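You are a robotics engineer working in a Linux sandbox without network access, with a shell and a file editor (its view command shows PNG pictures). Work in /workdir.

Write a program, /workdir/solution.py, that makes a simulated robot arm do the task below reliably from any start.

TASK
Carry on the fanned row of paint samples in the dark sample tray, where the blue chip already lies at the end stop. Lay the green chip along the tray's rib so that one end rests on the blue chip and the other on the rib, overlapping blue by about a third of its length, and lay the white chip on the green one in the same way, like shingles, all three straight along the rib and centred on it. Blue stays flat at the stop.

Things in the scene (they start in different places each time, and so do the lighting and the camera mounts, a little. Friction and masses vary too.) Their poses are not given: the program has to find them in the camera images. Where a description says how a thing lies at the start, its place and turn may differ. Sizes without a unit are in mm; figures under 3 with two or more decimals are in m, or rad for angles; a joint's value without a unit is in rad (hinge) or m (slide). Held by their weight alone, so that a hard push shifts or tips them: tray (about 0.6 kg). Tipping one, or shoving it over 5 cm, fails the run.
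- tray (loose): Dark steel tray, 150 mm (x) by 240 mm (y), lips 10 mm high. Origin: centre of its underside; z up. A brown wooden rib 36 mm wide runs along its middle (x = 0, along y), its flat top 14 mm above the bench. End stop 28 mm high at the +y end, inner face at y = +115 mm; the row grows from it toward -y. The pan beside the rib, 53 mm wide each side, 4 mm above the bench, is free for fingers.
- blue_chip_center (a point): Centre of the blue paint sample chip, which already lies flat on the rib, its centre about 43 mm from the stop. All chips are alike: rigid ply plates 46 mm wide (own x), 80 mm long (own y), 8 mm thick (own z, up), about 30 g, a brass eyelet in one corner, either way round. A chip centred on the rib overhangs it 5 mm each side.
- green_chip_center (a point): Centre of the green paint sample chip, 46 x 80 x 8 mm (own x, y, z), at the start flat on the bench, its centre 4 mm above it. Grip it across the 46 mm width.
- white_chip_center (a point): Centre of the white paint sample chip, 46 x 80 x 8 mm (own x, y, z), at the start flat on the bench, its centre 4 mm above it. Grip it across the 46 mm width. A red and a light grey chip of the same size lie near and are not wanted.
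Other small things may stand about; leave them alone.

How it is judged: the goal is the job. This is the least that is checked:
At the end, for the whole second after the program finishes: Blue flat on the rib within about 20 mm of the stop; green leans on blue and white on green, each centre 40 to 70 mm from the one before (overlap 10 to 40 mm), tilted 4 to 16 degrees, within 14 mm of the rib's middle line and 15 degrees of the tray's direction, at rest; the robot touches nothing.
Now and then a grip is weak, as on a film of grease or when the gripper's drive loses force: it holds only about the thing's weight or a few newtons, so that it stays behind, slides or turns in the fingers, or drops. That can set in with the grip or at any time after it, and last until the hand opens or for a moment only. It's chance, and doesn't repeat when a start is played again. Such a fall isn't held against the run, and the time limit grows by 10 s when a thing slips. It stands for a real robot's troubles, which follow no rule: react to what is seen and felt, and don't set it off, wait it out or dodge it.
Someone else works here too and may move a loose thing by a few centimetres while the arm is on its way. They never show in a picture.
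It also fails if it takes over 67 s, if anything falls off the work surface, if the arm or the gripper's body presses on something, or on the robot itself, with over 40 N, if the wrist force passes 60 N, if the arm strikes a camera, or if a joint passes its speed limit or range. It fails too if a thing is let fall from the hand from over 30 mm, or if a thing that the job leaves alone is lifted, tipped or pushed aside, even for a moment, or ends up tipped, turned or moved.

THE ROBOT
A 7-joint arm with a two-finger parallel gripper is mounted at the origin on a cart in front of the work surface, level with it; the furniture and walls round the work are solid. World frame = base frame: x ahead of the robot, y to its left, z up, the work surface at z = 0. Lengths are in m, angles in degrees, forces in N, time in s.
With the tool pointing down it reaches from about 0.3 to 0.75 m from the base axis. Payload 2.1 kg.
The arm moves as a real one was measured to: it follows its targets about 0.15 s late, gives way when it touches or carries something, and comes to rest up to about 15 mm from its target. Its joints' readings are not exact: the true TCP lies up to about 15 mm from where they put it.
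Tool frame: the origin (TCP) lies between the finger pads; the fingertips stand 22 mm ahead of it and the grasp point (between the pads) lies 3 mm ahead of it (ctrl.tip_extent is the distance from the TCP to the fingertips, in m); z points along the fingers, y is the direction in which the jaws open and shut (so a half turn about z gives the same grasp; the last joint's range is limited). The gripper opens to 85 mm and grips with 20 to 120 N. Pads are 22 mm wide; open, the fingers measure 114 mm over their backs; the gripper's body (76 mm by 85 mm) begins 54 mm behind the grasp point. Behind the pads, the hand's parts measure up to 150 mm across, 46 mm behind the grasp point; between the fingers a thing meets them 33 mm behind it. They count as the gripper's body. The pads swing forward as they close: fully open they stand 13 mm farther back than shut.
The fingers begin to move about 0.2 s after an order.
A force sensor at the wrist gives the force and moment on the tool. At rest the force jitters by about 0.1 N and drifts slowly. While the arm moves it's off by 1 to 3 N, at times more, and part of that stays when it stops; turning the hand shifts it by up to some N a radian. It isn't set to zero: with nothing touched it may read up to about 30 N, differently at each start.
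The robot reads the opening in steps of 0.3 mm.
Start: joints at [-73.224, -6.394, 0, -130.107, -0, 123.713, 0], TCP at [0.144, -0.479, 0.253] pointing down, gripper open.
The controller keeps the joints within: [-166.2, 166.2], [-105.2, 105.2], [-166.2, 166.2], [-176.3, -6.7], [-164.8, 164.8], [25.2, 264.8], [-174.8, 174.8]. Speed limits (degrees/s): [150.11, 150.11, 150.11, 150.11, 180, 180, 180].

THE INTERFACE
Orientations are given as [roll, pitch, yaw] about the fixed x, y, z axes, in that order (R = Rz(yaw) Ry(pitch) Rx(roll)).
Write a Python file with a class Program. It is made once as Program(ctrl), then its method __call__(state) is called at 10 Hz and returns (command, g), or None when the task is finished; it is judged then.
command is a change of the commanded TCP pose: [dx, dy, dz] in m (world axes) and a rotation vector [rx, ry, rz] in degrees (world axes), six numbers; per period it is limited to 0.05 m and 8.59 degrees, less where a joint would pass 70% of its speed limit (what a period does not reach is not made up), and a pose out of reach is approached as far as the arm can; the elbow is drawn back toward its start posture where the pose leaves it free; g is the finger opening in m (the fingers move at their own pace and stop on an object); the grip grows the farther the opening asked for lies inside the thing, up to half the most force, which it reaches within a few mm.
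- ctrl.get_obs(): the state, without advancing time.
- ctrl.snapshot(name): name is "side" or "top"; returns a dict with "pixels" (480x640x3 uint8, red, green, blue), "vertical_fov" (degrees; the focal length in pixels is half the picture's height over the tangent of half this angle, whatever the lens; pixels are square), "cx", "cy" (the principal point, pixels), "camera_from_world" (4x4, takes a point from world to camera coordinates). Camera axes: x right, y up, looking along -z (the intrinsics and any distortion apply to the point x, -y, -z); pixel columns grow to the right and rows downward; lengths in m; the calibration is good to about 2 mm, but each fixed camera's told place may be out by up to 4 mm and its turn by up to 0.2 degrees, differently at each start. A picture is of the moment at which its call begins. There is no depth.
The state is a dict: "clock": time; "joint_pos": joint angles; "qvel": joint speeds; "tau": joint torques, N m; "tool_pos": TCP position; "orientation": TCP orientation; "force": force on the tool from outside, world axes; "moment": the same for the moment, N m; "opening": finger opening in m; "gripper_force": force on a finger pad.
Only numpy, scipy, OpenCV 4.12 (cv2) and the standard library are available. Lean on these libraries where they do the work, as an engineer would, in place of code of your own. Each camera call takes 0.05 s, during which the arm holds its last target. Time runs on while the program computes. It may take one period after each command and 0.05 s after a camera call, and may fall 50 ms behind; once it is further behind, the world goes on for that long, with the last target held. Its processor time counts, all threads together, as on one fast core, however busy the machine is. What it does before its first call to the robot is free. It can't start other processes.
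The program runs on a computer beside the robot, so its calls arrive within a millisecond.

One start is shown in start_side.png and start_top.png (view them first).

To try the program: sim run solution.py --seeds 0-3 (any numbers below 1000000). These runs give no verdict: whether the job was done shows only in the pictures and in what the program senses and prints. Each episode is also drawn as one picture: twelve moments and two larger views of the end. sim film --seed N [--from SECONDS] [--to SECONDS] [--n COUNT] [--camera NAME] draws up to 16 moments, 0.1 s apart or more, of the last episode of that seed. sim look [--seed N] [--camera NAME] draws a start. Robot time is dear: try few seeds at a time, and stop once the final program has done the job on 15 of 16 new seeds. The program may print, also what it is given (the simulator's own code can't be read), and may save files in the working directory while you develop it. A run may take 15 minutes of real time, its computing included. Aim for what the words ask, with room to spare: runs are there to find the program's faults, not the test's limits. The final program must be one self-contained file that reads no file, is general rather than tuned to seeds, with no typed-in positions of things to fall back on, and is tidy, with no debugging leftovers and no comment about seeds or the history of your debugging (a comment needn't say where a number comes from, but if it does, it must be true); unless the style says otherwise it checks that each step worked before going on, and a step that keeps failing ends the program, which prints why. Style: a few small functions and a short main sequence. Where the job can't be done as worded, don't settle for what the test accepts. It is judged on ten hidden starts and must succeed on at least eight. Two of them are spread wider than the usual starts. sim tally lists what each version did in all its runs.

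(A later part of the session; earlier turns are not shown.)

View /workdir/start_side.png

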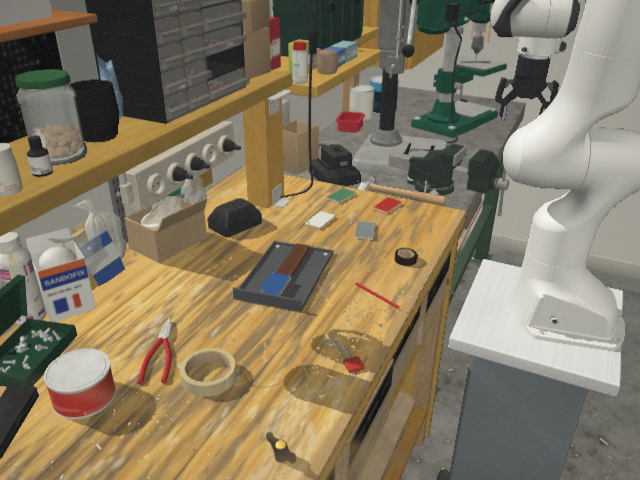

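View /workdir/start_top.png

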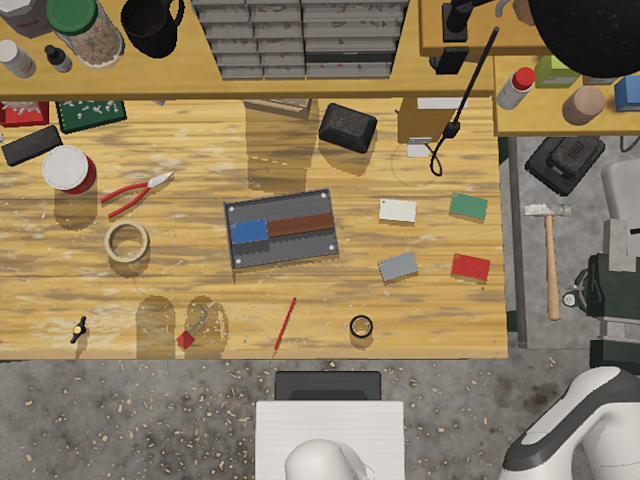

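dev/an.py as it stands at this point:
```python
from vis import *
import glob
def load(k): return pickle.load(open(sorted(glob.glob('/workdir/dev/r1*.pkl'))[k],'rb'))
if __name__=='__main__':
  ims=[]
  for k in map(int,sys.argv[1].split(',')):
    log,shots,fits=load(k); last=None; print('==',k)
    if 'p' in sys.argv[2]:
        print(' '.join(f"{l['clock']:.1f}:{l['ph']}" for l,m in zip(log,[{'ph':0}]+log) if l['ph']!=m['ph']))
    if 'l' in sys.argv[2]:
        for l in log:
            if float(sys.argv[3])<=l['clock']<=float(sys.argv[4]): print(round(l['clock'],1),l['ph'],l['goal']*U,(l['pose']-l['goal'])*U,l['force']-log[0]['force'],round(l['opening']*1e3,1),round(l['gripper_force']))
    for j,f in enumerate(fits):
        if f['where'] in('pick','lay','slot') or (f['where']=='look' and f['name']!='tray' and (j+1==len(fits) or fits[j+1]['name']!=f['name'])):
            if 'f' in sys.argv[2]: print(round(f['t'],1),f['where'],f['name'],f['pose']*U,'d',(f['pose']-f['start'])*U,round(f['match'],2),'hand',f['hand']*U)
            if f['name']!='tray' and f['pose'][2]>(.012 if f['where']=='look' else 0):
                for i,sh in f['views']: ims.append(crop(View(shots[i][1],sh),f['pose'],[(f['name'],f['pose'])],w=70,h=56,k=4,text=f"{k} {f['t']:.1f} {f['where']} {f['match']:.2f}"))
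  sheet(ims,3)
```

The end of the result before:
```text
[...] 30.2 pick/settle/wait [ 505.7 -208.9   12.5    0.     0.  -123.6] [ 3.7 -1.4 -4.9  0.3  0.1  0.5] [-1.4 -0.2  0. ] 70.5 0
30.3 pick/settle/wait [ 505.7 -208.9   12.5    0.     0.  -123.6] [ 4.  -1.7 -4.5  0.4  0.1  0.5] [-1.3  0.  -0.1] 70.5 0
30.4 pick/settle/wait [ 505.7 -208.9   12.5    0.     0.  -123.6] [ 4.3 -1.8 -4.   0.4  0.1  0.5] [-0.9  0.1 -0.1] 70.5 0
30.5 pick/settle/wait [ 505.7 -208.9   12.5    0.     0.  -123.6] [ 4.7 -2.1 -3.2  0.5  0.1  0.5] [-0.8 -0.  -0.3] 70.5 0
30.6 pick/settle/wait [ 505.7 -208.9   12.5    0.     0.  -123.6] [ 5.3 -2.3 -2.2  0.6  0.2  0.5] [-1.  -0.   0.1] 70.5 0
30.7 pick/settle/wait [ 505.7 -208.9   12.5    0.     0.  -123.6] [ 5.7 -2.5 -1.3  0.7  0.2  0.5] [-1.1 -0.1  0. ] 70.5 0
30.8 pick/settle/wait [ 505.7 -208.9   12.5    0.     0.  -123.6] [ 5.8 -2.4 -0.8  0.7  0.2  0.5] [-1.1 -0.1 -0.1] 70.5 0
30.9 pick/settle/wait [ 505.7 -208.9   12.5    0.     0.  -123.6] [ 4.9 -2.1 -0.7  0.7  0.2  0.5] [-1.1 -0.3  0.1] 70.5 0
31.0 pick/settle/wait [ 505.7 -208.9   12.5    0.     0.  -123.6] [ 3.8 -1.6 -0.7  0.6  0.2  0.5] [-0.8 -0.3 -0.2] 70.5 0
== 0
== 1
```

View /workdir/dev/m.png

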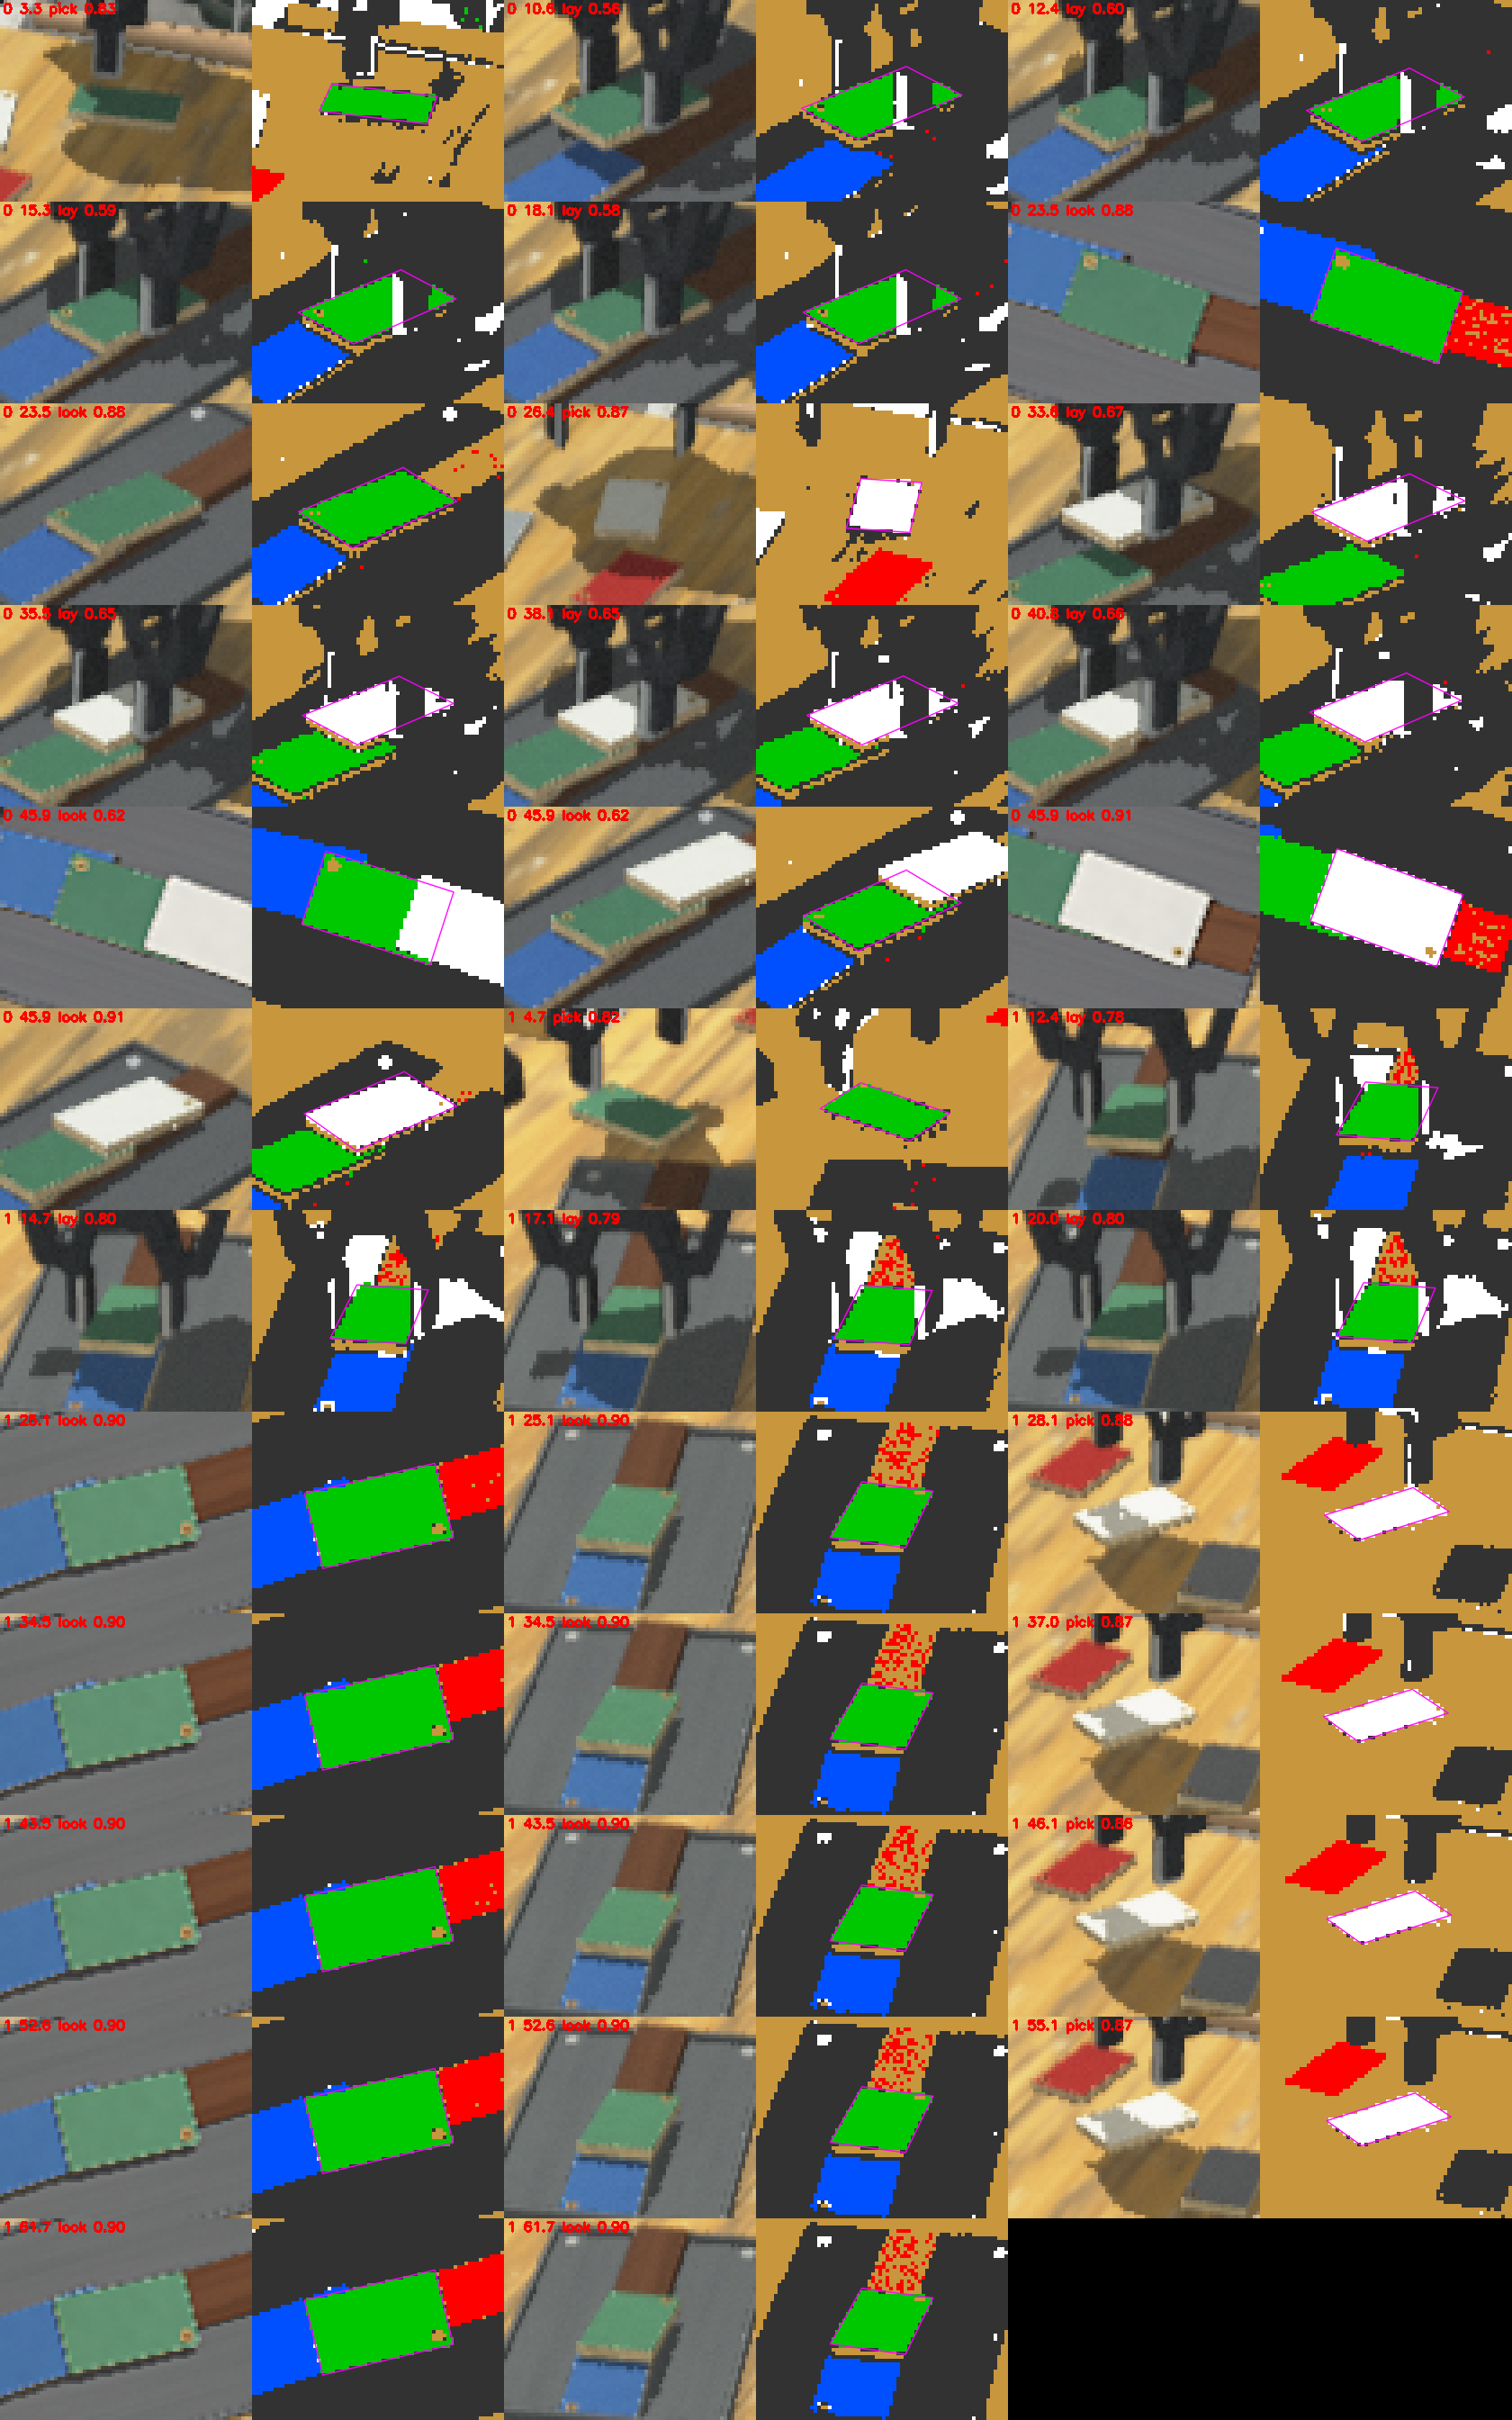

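```bash
cd /workdir/dev; python3 an.py 1 l 4.6 9 | cut -c1-150;  python3 an.py 1 l 31 32; python3 an.py 0 l 10.4 16;  cd ..; sim film --seed 1 --from 29.3 --to 32 --n 6
```

```text
== 1
4.6 pick/settle/wait [611.2 -77.9  45.    0.   -4.  -12.6] [ 2.9 -0.6  0.1 -0.1  0.3 -0.4] [1.  1.2 0.4] 83.4 0
4.7 pick/move [611.2 -77.9  41.5   0.   -4.  -12.6] [ 0.7 -0.4  3.8 -0.2  0.5 -0.2] [ 0.7  1.  -0.2] 83.4 0
4.8 pick/move [611.2 -77.9  32.2   0.   -4.  -12.6] [-1.7 -0.2 13.3 -0.2  0.6  0. ] [1.  1.5 0.5] 83.4 0
5.0 pick/move [611.2 -77.9  20.8   0.   -4.  -12.6] [-3.2 -0.1 23.9 -0.3  0.7  0.1] [0.8 0.9 0.3] 83.4 0
5.0 pick/move [611.2 -77.9  11.5   0.   -4.  -12.6] [-7.2 -0.2 29.9 -0.4  1.2  0.1] [0.  1.3 0.7] 83.4 0
5.2 pick/move [611.2 -77.9   8.    0.   -4.  -12.6] [-11.4   0.   26.6  -0.5   1.6   0.1] [0.5 1.1 1.2] 83.4 0
5.2 pick/touch_down [611.2 -77.9   6.    0.   -4.  -12.6] [-12.3   0.5  18.   -0.5   1.6   0.1] [ 0.5  1.9 -0.7] 83.4 0
5.3 pick/touch_down [611.2 -77.9   4.    0.   -4.  -12.6] [-11.4   1.    8.8  -0.3   1.2   0.1] [ 0.2  0.5 -0.3] 83.4 0
5.5 pick/touch_down [611.2 -77.9   2.    0.   -4.  -12.6] [-9.4  1.2  3.9 -0.1  0.7  0.1] [ 0.4  1.3 -0.9] 83.4 0
5.5 pick/touch_down [611.2 -77.9  -0.    0.   -4.  -12.6] [-6.   0.8  4.4  0.1  0.3  0. ] [0.8 1.3 0.1] 83.4 0
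5.7 pick/touch_down [611.2 -77.9  -2.    0.   -4.  -12.6] [-2.9  0.3  7.   0.1 -0.  -0. ] [ 0.7  1.4 -0.1] 83.4 0
5.8 pick/touch_down [611.2 -77.9  -4.    0.   -4.  -12.6] [-1.1  0.2  8.6  0.1 -0.1 -0. ] [0.6 1.9 0.3] 83.4 0
5.8 pick/touch_down [611.2 -77.9  -6.    0.   -4.  -12.6] [-0.3  0.2  8.7  0.1 -0.2 -0. ] [0.4 1.4 0.2] 83.4 0
6.0 pick/touch_down [611.2 -77.9  -8.    0.   -4.  -12.6] [ 0.1  0.3  8.   0.1 -0.1 -0. ] [ 0.   1.6 -0.1] 83.4 0
6.0 pick/touch_down [611.2 -77.9 -10.    0.   -4.  -12.6] [ 0.4  0.2  7.5  0.1 -0.1 -0. ] [0.8 1.1 0.5] 83.4 0
6.2 pick/touch_down [611.2 -77.9 -12.    0.   -4.  -12.6] [ 0.6  0.1  7.3  0.  -0.  -0. ] [0.5 1.6 0.1] 83.4 0
6.2 pick/touch_down/stop/wait [611.2 -77.9  -5.3   0.   -4.  -12.6] [ 0.8  0.   0.   0.  -0.  -0.1] [-3.4  2.4  7.4] 83.4 4
6.3 pick/move [611.  -77.8  -2.6   0.   -4.  -12.6] [ 0.9 -0.  -2.7 -0.  -0.  -0.1] [-3.3  2.1  7.2] 83.4 4
6.5 pick/move [610.6 -77.7   2.7   0.   -4.  -12.6] [ 1.6 -0.1 -7.9  0.  -0.1 -0.3] [-3.7  2.   4.2] 83.4 2
6.5 pick/move [610.4 -77.7   5.4   0.   -4.  -12.6] [ 2.9 -0.3 -9.8  0.1 -0.2 -0.2] [0.3 1.9 0.2] 83.4 0
6.7 pick/settle/wait [610.4 -77.7   5.4   0.   -4.  -12.6] [ 5.5 -0.4 -7.9  0.2 -0.4 -0. ] [0.6 1.1 0. ] 83.4 0
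6.8 pick/settle/wait [610.4 -77.7   5.4   0.   -4.  -12.6] [ 7.4 -0.6 -5.1  0.2 -0.7  0.1] [0.6 1.3 0.2] 83.4 0
6.8 pick/settle/wait [610.4 -77.7   5.4   0.   -4.  -12.6] [ 8.7 -0.7 -2.5  0.2 -0.9  0.1] [ 0.5  1.7 -0.1] 83.4 0
7.0 pick/settle/wait [610.4 -77.7   5.4   0.   -4.  -12.6] [ 9.3 -0.8 -1.4  0.2 -1.   0.1] [0.4 1.6 0.2] 83.4 0
7.0 pick/settle/wait [610.4 -77.7   5.4   0.   -4.  -12.6] [ 9.1 -0.7 -1.3  0.2 -1.   0.1] [ 1.   1.3 -0.2] 83.4 0
7.2 pick/settle/wait [610.4 -77.7   5.4   0.   -4.  -12.6] [ 7.8 -0.6 -1.6  0.1 -0.9  0.1] [0.5 1.8 0.2] 83.4 0
7.2 pick/settle/wait [610.4 -77.7   5.4   0.   -4.  -12.6] [ 6.1 -0.5 -1.7  0.1 -0.8  0.1] [ 0.4  1.3 -0.1] 83.4 0
7.3 pick/settle/wait [610.4 -77.7   5.4   0.   -4.  -12.6] [ 4.5 -0.4 -1.4  0.1 -0.7  0. ] [0.1 1.1 0.2] 83.4 0
7.5 pick/settle/wait [610.4 -77.7   5.4   0.   -4.  -12.6] [ 2.8 -0.4 -0.8  0.  -0.6  0. ] [0.6 1.5 0.4] 83.4 0
7.5 pick/settle/wait [610.4 -77.7   5.4   0.   -4.  -12.6] [ 1.4 -0.3 -0.1  0.  -0.4  0. ] [0.3 1.2 0.1] 83.4 0
7.7 pick/wait [610.4 -77.7   5.4   0.   -4.  -12.6] [ 0.3 -0.2  0.4 -0.  -0.3 -0. ] [0.7 1.1 0.1] 83.4 0
7.8 pick/wait [610.4 -77.7   5.4   0.   -4.  -12.6] [-0.4 -0.1  0.7 -0.  -0.1 -0. ] [0.7 1.  0.5] 83.4 0
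7.8 pick/wait [610.4 -77.7   5.4   0.   -4.  -12.6] [-0.6 -0.1  0.7 -0.  -0.1 -0. ] [0.6 1.5 0.2] 83.4 0
8.0 pick/wait [610.4 -77.7   5.4   0.   -4.  -12.6] [-0.7 -0.1  0.6 -0.1 -0.1 -0. ] [0.9 1.3 0.2] 70.9 0
8.1 pick/wait [610.4 -77.7   5.4   0.   -4.  -12.6] [-0.7 -0.2  0.6 -0.1 -0.1 -0. ] [0.6 1.3 0.3] 56.6 0
8.2 pick/wait [610.4 -77.7   5.4   0.   -4.  -12.6] [-0.3 -0.4  1.7 -0.1 -0.1 -0. ] [1.4 1.  1. ] 43.7 61
8.2 pick/move [610.4 -77.7   8.3   0.   -4.  -12.6] [-0.6 -0.3  0.6 -0.1 -0.1 -0. ] [0.3 1.5 0.2] 43.7 61
8.3 pick/move [610.4 -77.7  16.3   0.   -4.  -12.6] [-2.  -0.  -8.4 -0.1  0.1 -0. ] [ 0.2  1.4 -0.4] 43.7 61
8.4 pick/move [610.4 -77.7  27.2   0.   -4.  -12.6] [ -2.4   0.1 -19.5  -0.1   0.1  -0. ] [ 0.6  1.5 -0.6] 43.7 61
8.6 pick/move [610.4 -77.7  38.    0.   -4.  -12.6] [ -1.5   0.  -28.2  -0.1  -0.   -0. ] [ 0.2  1.8 -1. ] 43.7 61
8.7 pick/move [610.4 -77.7  46.    0.   -4.  -12.6] [ -0.   -0.3 -28.8  -0.   -0.2  -0. ] [ 0.1  1.5 -1.2] 43.7 61
8.8 pick/move [610.4 -77.7  48.9   0.   -4.  -12.6] [  1.3  -0.7 -19.6  -0.1  -0.3  -0. ] [ 1.   1.3 -0.6] 43.7 61
8.8 lay/travel/move [606.9 -77.7  48.9   0.   -4.  -12.6] [ 5.4 -0.9 -5.9 -0.1 -0.3 -0. ] [0.9 0.7 0.5] 43.7 61
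8.9 lay/travel/move [597.2 -77.7  48.9   0.   -4.  -12.6] [14.7 -0.7  4.1 -0.2 -0.1 -0. ] [0.4 1.5 0.5] 43.7 61
== 1
31.1 pick/settle/wait [ 505.7 -208.9   12.5    0.     0.  -123.6] [ 2.7 -1.1 -0.6  0.5  0.2  0.5] [-1.2 -0.2 -0.1] 70.5 0
31.2 pick/settle/wait [ 505.7 -208.9   12.5    0.     0.  -123.6] [ 1.7 -0.6 -0.4  0.4  0.2  0.4] [-1.2 -0.3 -0.3] 70.5 0
31.3 pick/wait [ 505.7 -208.9   12.5    0.     0.  -123.6] [ 0.8 -0.2 -0.1  0.3  0.1  0.3] [-1.  -0.2  0.3] 70.5 0
31.4 pick/wait [ 505.7 -208.9   12.5    0.     0.  -123.6] [0.3 0.  0.2 0.2 0.1 0.2] [-1.1 -0.4  0.3] 70.5 0
31.5 pick/wait [ 505.7 -208.9   12.5    0.     0.  -123.6] [0.1 0.1 0.3 0.1 0.1 0.1] [-1.  -0.2  0.3] 70.5 0
31.6 pick/wait [ 505.7 -208.9   12.5    0.     0.  -123.6] [-0.   0.1  0.3  0.1  0.1  0.1] [-0.9 -0.4  0.2] 57.6 0
31.7 pick/wait [ 505.7 -208.9   12.5    0.     0.  -123.6] [-0.1  0.1  0.3  0.1  0.1  0.1] [-1.  -0.4 -0.1] 42.4 0
31.8 pick/wait [ 505.7 -208.9   12.5    0.     0.  -123.6] [ 0.1 -0.1  1.2  0.2  0.1  0.1] [-1.  -0.2  0.4] 33.9 0
31.9 park/wait [ 505.7 -208.9   12.5    0.     0.  -123.6] [-0.1  0.1  1.3  0.1  0.1  0.1] [-1.3 -0.4  0.1] 33.9 0
32.0 park/wait [ 505.7 -208.9   12.5    0.     0.  -123.6] [-0.5  0.4  1.   0.1  0.1  0.1] [-1.1  0.  -0.1] 33.9 0
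== 0
10.5 lay/settle/wait [537.6 218.4  48.4   0.   -8.6  73.2] [ 2.8 -0.2  0.  -0.   0.5  0.5] [-1.4 -3.  -0.7] 43.7 61
10.6 lay/move [538.  217.4  45.8   0.   -8.6  73.2] [0.3 0.3 3.1 0.1 0.5 0.1] [-1.9 -3.7 -0.6] 43.7 61
10.7 lay/move [539.1 215.1  39.5   0.   -8.6  73.2] [-2.9  2.1  9.8  0.3  0.5 -0.3] [-1.8 -3.4 -0.1] 43.7 61
10.8 lay/move [540.2 212.8  33.1   0.   -8.6  73.2] [-4.9  3.7 15.5  0.4  0.6 -0.4] [-1.8 -3.4 -0.5] 43.7 61
10.9 lay/move [540.6 211.8  30.5   0.   -8.6  73.2] [-7.1  1.8 15.9  0.6  0.8 -0.5] [-1.3 -3.4 -0.6] 43.7 61
11.0 lay/settle/wait [540.6 211.8  30.5   0.   -8.6  73.2] [-9.1 -2.4 12.2  0.9  1.  -0.4] [-1.8 -3.8 -0.2] 43.7 61
11.1 lay/settle/wait [540.6 211.8  30.5   0.   -8.6  73.2] [-9.7 -5.1  7.7  1.1  1.1 -0.3] [-2.4 -4.2 -0.9] 43.7 61
11.2 lay/settle/wait [540.6 211.8  30.5   0.   -8.6  73.2] [-8.9 -5.2  3.8  1.   0.9 -0.2] [-2.5 -3.3 -1.6] 43.7 61
11.3 lay/settle/wait [540.6 211.8  30.5   0.   -8.6  73.2] [-7.7 -3.6  1.4  0.7  0.6 -0.1] [-2.3 -3.8 -0.8] 43.7 61
11.4 lay/settle/wait [540.6 211.8  30.5   0.   -8.6  73.2] [-6.3 -1.9  0.3  0.4  0.3 -0. ] [-2.1 -4.  -1.3] 43.7 61
11.5 lay/settle/wait [540.6 211.8  30.5   0.   -8.6  73.2] [-4.6 -0.8  0.2  0.2  0.1  0. ] [-2.1 -3.5 -1.1] 43.7 61
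11.6 lay/settle/wait [540.6 211.8  30.5   0.   -8.6  73.2] [-2.7 -0.2  0.4 -0.  -0.   0.1] [-2.3 -3.6 -0.6] 43.7 61
11.7 lay/settle/wait [540.6 211.8  30.5   0.   -8.6  73.2] [-1.1 -0.   0.6 -0.1 -0.1  0.1] [-1.9 -3.7 -0.6] 43.7 61
11.8 lay/touch_down [540.6 211.8  29.    0.   -8.6  73.2] [ 0.   0.   2.  -0.1 -0.1  0. ] [-2.  -3.6 -0.8] 43.7 61
11.9 lay/touch_down [540.6 211.8  27.5   0.   -8.6  73.2] [ 0.6  0.1  3.2 -0.1 -0.1  0. ] [-1.5 -3.5 -0.6] 43.7 61
12.0 lay/touch_down [540.6 211.8  26.    0.   -8.6  73.2] [ 0.7  0.2  4.  -0.1 -0.1  0. ] [-1.8 -3.7 -0.9] 43.7 61
12.1 lay/touch_down [540.6 211.8  24.5   0.   -8.6  73.2] [ 0.2  0.1  4.1 -0.  -0.   0. ] [-1.7 -3.5 -0.5] 43.7 61
12.2 lay/touch_down [540.6 211.8  23.    0.   -8.6  73.2] [-0.1  0.1  4.   0.   0.   0. ] [-2.  -3.4 -0.5] 43.7 61
12.3 lay/touch_down/stop/wait [540.6 211.8  25.5   0.   -8.6  73.2] [-0.1  0.2  0.   0.1 -0.  -0. ] [-3.9 -4.5  5.5] 43.7 62
12.4 lay/move [540.6 211.8  27.3   0.   -8.6  73.2] [ 0.2  0.2 -1.7  0.  -0.  -0. ] [-3.2 -3.6  2.4] 43.7 61
12.6 lay/move [540.6 211.8  30.8   0.   -8.6  73.2] [ 0.8  0.4 -4.9 -0.  -0.  -0. ] [-2.2 -3.2  0.5] 43.7 61
12.7 lay/move [540.6 211.8  32.5   0.   -8.6  73.2] [ 1.2  0.5 -6.4 -0.  -0.1 -0. ] [-2.3 -3.6 -0.3] 43.7 61
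12.8 lay/move [539.5 213.2  32.6   0.   -8.6  73.2] [ 3.2 -0.4 -5.9 -0.1 -0.2 -0. ] [-2.1 -3.3 -0.6] 43.7 61
12.9 lay/move [538.3 214.5  32.6   0.   -8.6  73.2] [ 5.6 -1.1 -5.1 -0.2 -0.3 -0. ] [-2.  -3.6 -0.6] 43.7 61
13.0 lay/settle/wait [538.3 214.5  32.6   0.   -8.6  73.2] [ 5.8 -0.2 -4.7 -0.2 -0.3  0. ] [-1.7 -3.9 -0.3] 43.7 61
13.1 lay/settle/wait [538.3 214.5  32.6   0.   -8.6  73.2] [ 5.2  1.4 -4.6 -0.2 -0.3  0.1] [-1.6 -3.2 -0.8] 43.7 61
13.2 lay/settle/wait [538.3 214.5  32.6   0.   -8.6  73.2] [ 5.   2.9 -4.  -0.3 -0.4  0.1] [-2.1 -3.2 -0.6] 43.7 61
13.3 lay/settle/wait [538.3 214.5  32.6   0.   -8.6  73.2] [ 5.6  3.1 -2.7 -0.4 -0.4  0.1] [-2.3 -3.2 -1. ] 43.7 61
13.4 lay/settle/wait [538.3 214.5  32.6   0.   -8.6  73.2] [ 6.4  2.7 -1.5 -0.5 -0.4  0. ] [-1.9 -3.3 -0.8] 43.7 61
13.5 lay/settle/wait [538.3 214.5  32.6   0.   -8.6  73.2] [ 6.3  2.  -0.7 -0.6 -0.4 -0. ] [-2.2 -3.1 -0.7] 43.7 61
13.6 lay/settle/wait [538.3 214.5  32.6   0.   -8.6  73.2] [ 5.1  1.3 -0.5 -0.5 -0.3 -0.1] [-2.1 -3.2 -0.9] 43.7 61
13.7 lay/settle/wait [538.3 214.5  32.6   0.   -8.6  73.2] [ 3.7  0.8 -0.3 -0.5 -0.3 -0.1] [-1.7 -3.4 -0.9] 43.7 61
13.8 lay/settle/wait [538.3 214.5  32.6   0.   -8.6  73.2] [ 2.4  0.5 -0.1 -0.5 -0.2 -0.1] [-1.9 -3.4 -0.6] 43.7 61
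13.9 lay/settle/wait [538.3 214.5  32.6   0.   -8.6  73.2] [ 1.5  0.2  0.1 -0.4 -0.2 -0. ] [-2.  -3.3 -0.6] 43.7 61
14.0 lay/settle/wait [538.3 214.5  32.6   0.   -8.6  73.2] [ 1.   0.   0.2 -0.4 -0.2 -0. ] [-2.2 -3.3 -0.5] 43.7 61
14.1 lay/touch_down [538.3 214.5  31.1   0.   -8.6  73.2] [ 0.8 -0.1  1.7 -0.4 -0.2 -0. ] [-1.9 -3.1 -0.6] 43.7 61
14.2 lay/touch_down [538.3 214.5  29.6   0.   -8.6  73.2] [ 0.5 -0.2  3.1 -0.4 -0.1 -0. ] [-1.9 -3.  -0.5] 43.7 61
14.3 lay/touch_down [538.3 214.5  28.1   0.   -8.6  73.2] [ 0.  -0.4  4.3 -0.3 -0.1 -0. ] [-2.  -3.5 -0.7] 43.7 61
14.4 lay/touch_down [538.3 214.5  26.6   0.   -8.6  73.2] [-0.6 -0.6  5.3 -0.2 -0.   0. ] [-1.9 -3.3 -0.7] 43.7 61
14.5 lay/touch_down [538.3 214.5  25.1   0.   -8.6  73.2] [-1.4 -0.9  6.3 -0.1  0.   0. ] [-1.7 -3.5 -0.5] 43.7 61
14.6 lay/touch_down [538.3 214.5  23.6   0.   -8.6  73.2] [-2.  -1.1  7.3 -0.1  0.1  0. ] [-1.8 -3.6 -0.5] 43.7 61
14.7 lay/touch_down [538.3 214.5  22.1   0.   -8.6  73.2] [-2.6 -1.3  8.3 -0.   0.1  0. ] [-1.8 -3.5 -0.7] 43.7 61
14.8 lay/touch_down [538.3 214.5  20.6   0.   -8.6  73.2] [-2.9 -1.4  9.4  0.   0.1  0. ] [-1.6 -3.2 -0.4] 43.7 61
14.9 lay/touch_down [538.3 214.5  19.1   0.   -8.6  73.2] [-3.5 -1.5  9.8  0.1  0.2  0. ] [-2.  -3.5 -0.9] 43.7 61
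15.0 lay/touch_down [538.3 214.5  17.6   0.   -8.6  73.2] [-4.3 -1.7  9.8  0.3  0.2  0. ] [-2.  -3.3 -0.4] 43.7 61
15.1 lay/touch_down [538.3 214.5  16.1   0.   -8.6  73.2] [-5.1 -1.9  9.7  0.4  0.3  0. ] [-1.7 -3.1  1.1] 43.7 61
15.2 lay/touch_down/stop/wait [538.3 214.5  25.6   0.   -8.6  73.2] [-5.1 -1.9  0.   0.4  0.3  0. ] [-2.6 -3.6  2. ] 43.7 61
15.3 lay/move [538.3 214.5  27.3   0.   -8.6  73.2] [-5.  -1.9 -1.7  0.4  0.3 -0. ] [-3. -4.  2.] 43.7 61
15.4 lay/move [538.3 214.5  30.8   0.   -8.6  73.2] [-2.1 -0.8 -3.2  0.2  0.1  0. ] [-2.2 -3.7 -0.2] 43.7 61
15.5 lay/move [538.3 214.5  32.6   0.   -8.6  73.2] [ 0.   0.1 -3.4 -0.  -0.   0. ] [-2.4 -3.6 -0.7] 43.7 61
15.6 lay/move [538.3 214.2  32.6   0.   -8.6  73.2] [ 1.8  1.1 -2.2 -0.2 -0.1  0. ] [-1.2 -3.5 -0.4] 43.7 61
15.7 lay/settle/wait [538.3 214.2  32.6   0.   -8.6  73.2] [ 3.1  1.5 -1.2 -0.3 -0.2 -0. ] [-1.5 -3.2 -0.5] 43.7 61
15.8 lay/settle/wait [538.3 214.2  32.6   0.   -8.6  73.2] [ 3.4  1.5 -0.8 -0.3 -0.2 -0. ] [-2.  -3.3 -0.7] 43.7 61
15.9 lay/settle/wait [538.3 214.2  32.6   0.   -8.6  73.2] [ 3.5  1.2 -0.8 -0.3 -0.2 -0. ] [-2.  -3.3 -0.9] 43.7 61
picture: /workdir/pics/part_0_1.png
```

View /workdir/pics/part_0_1.png

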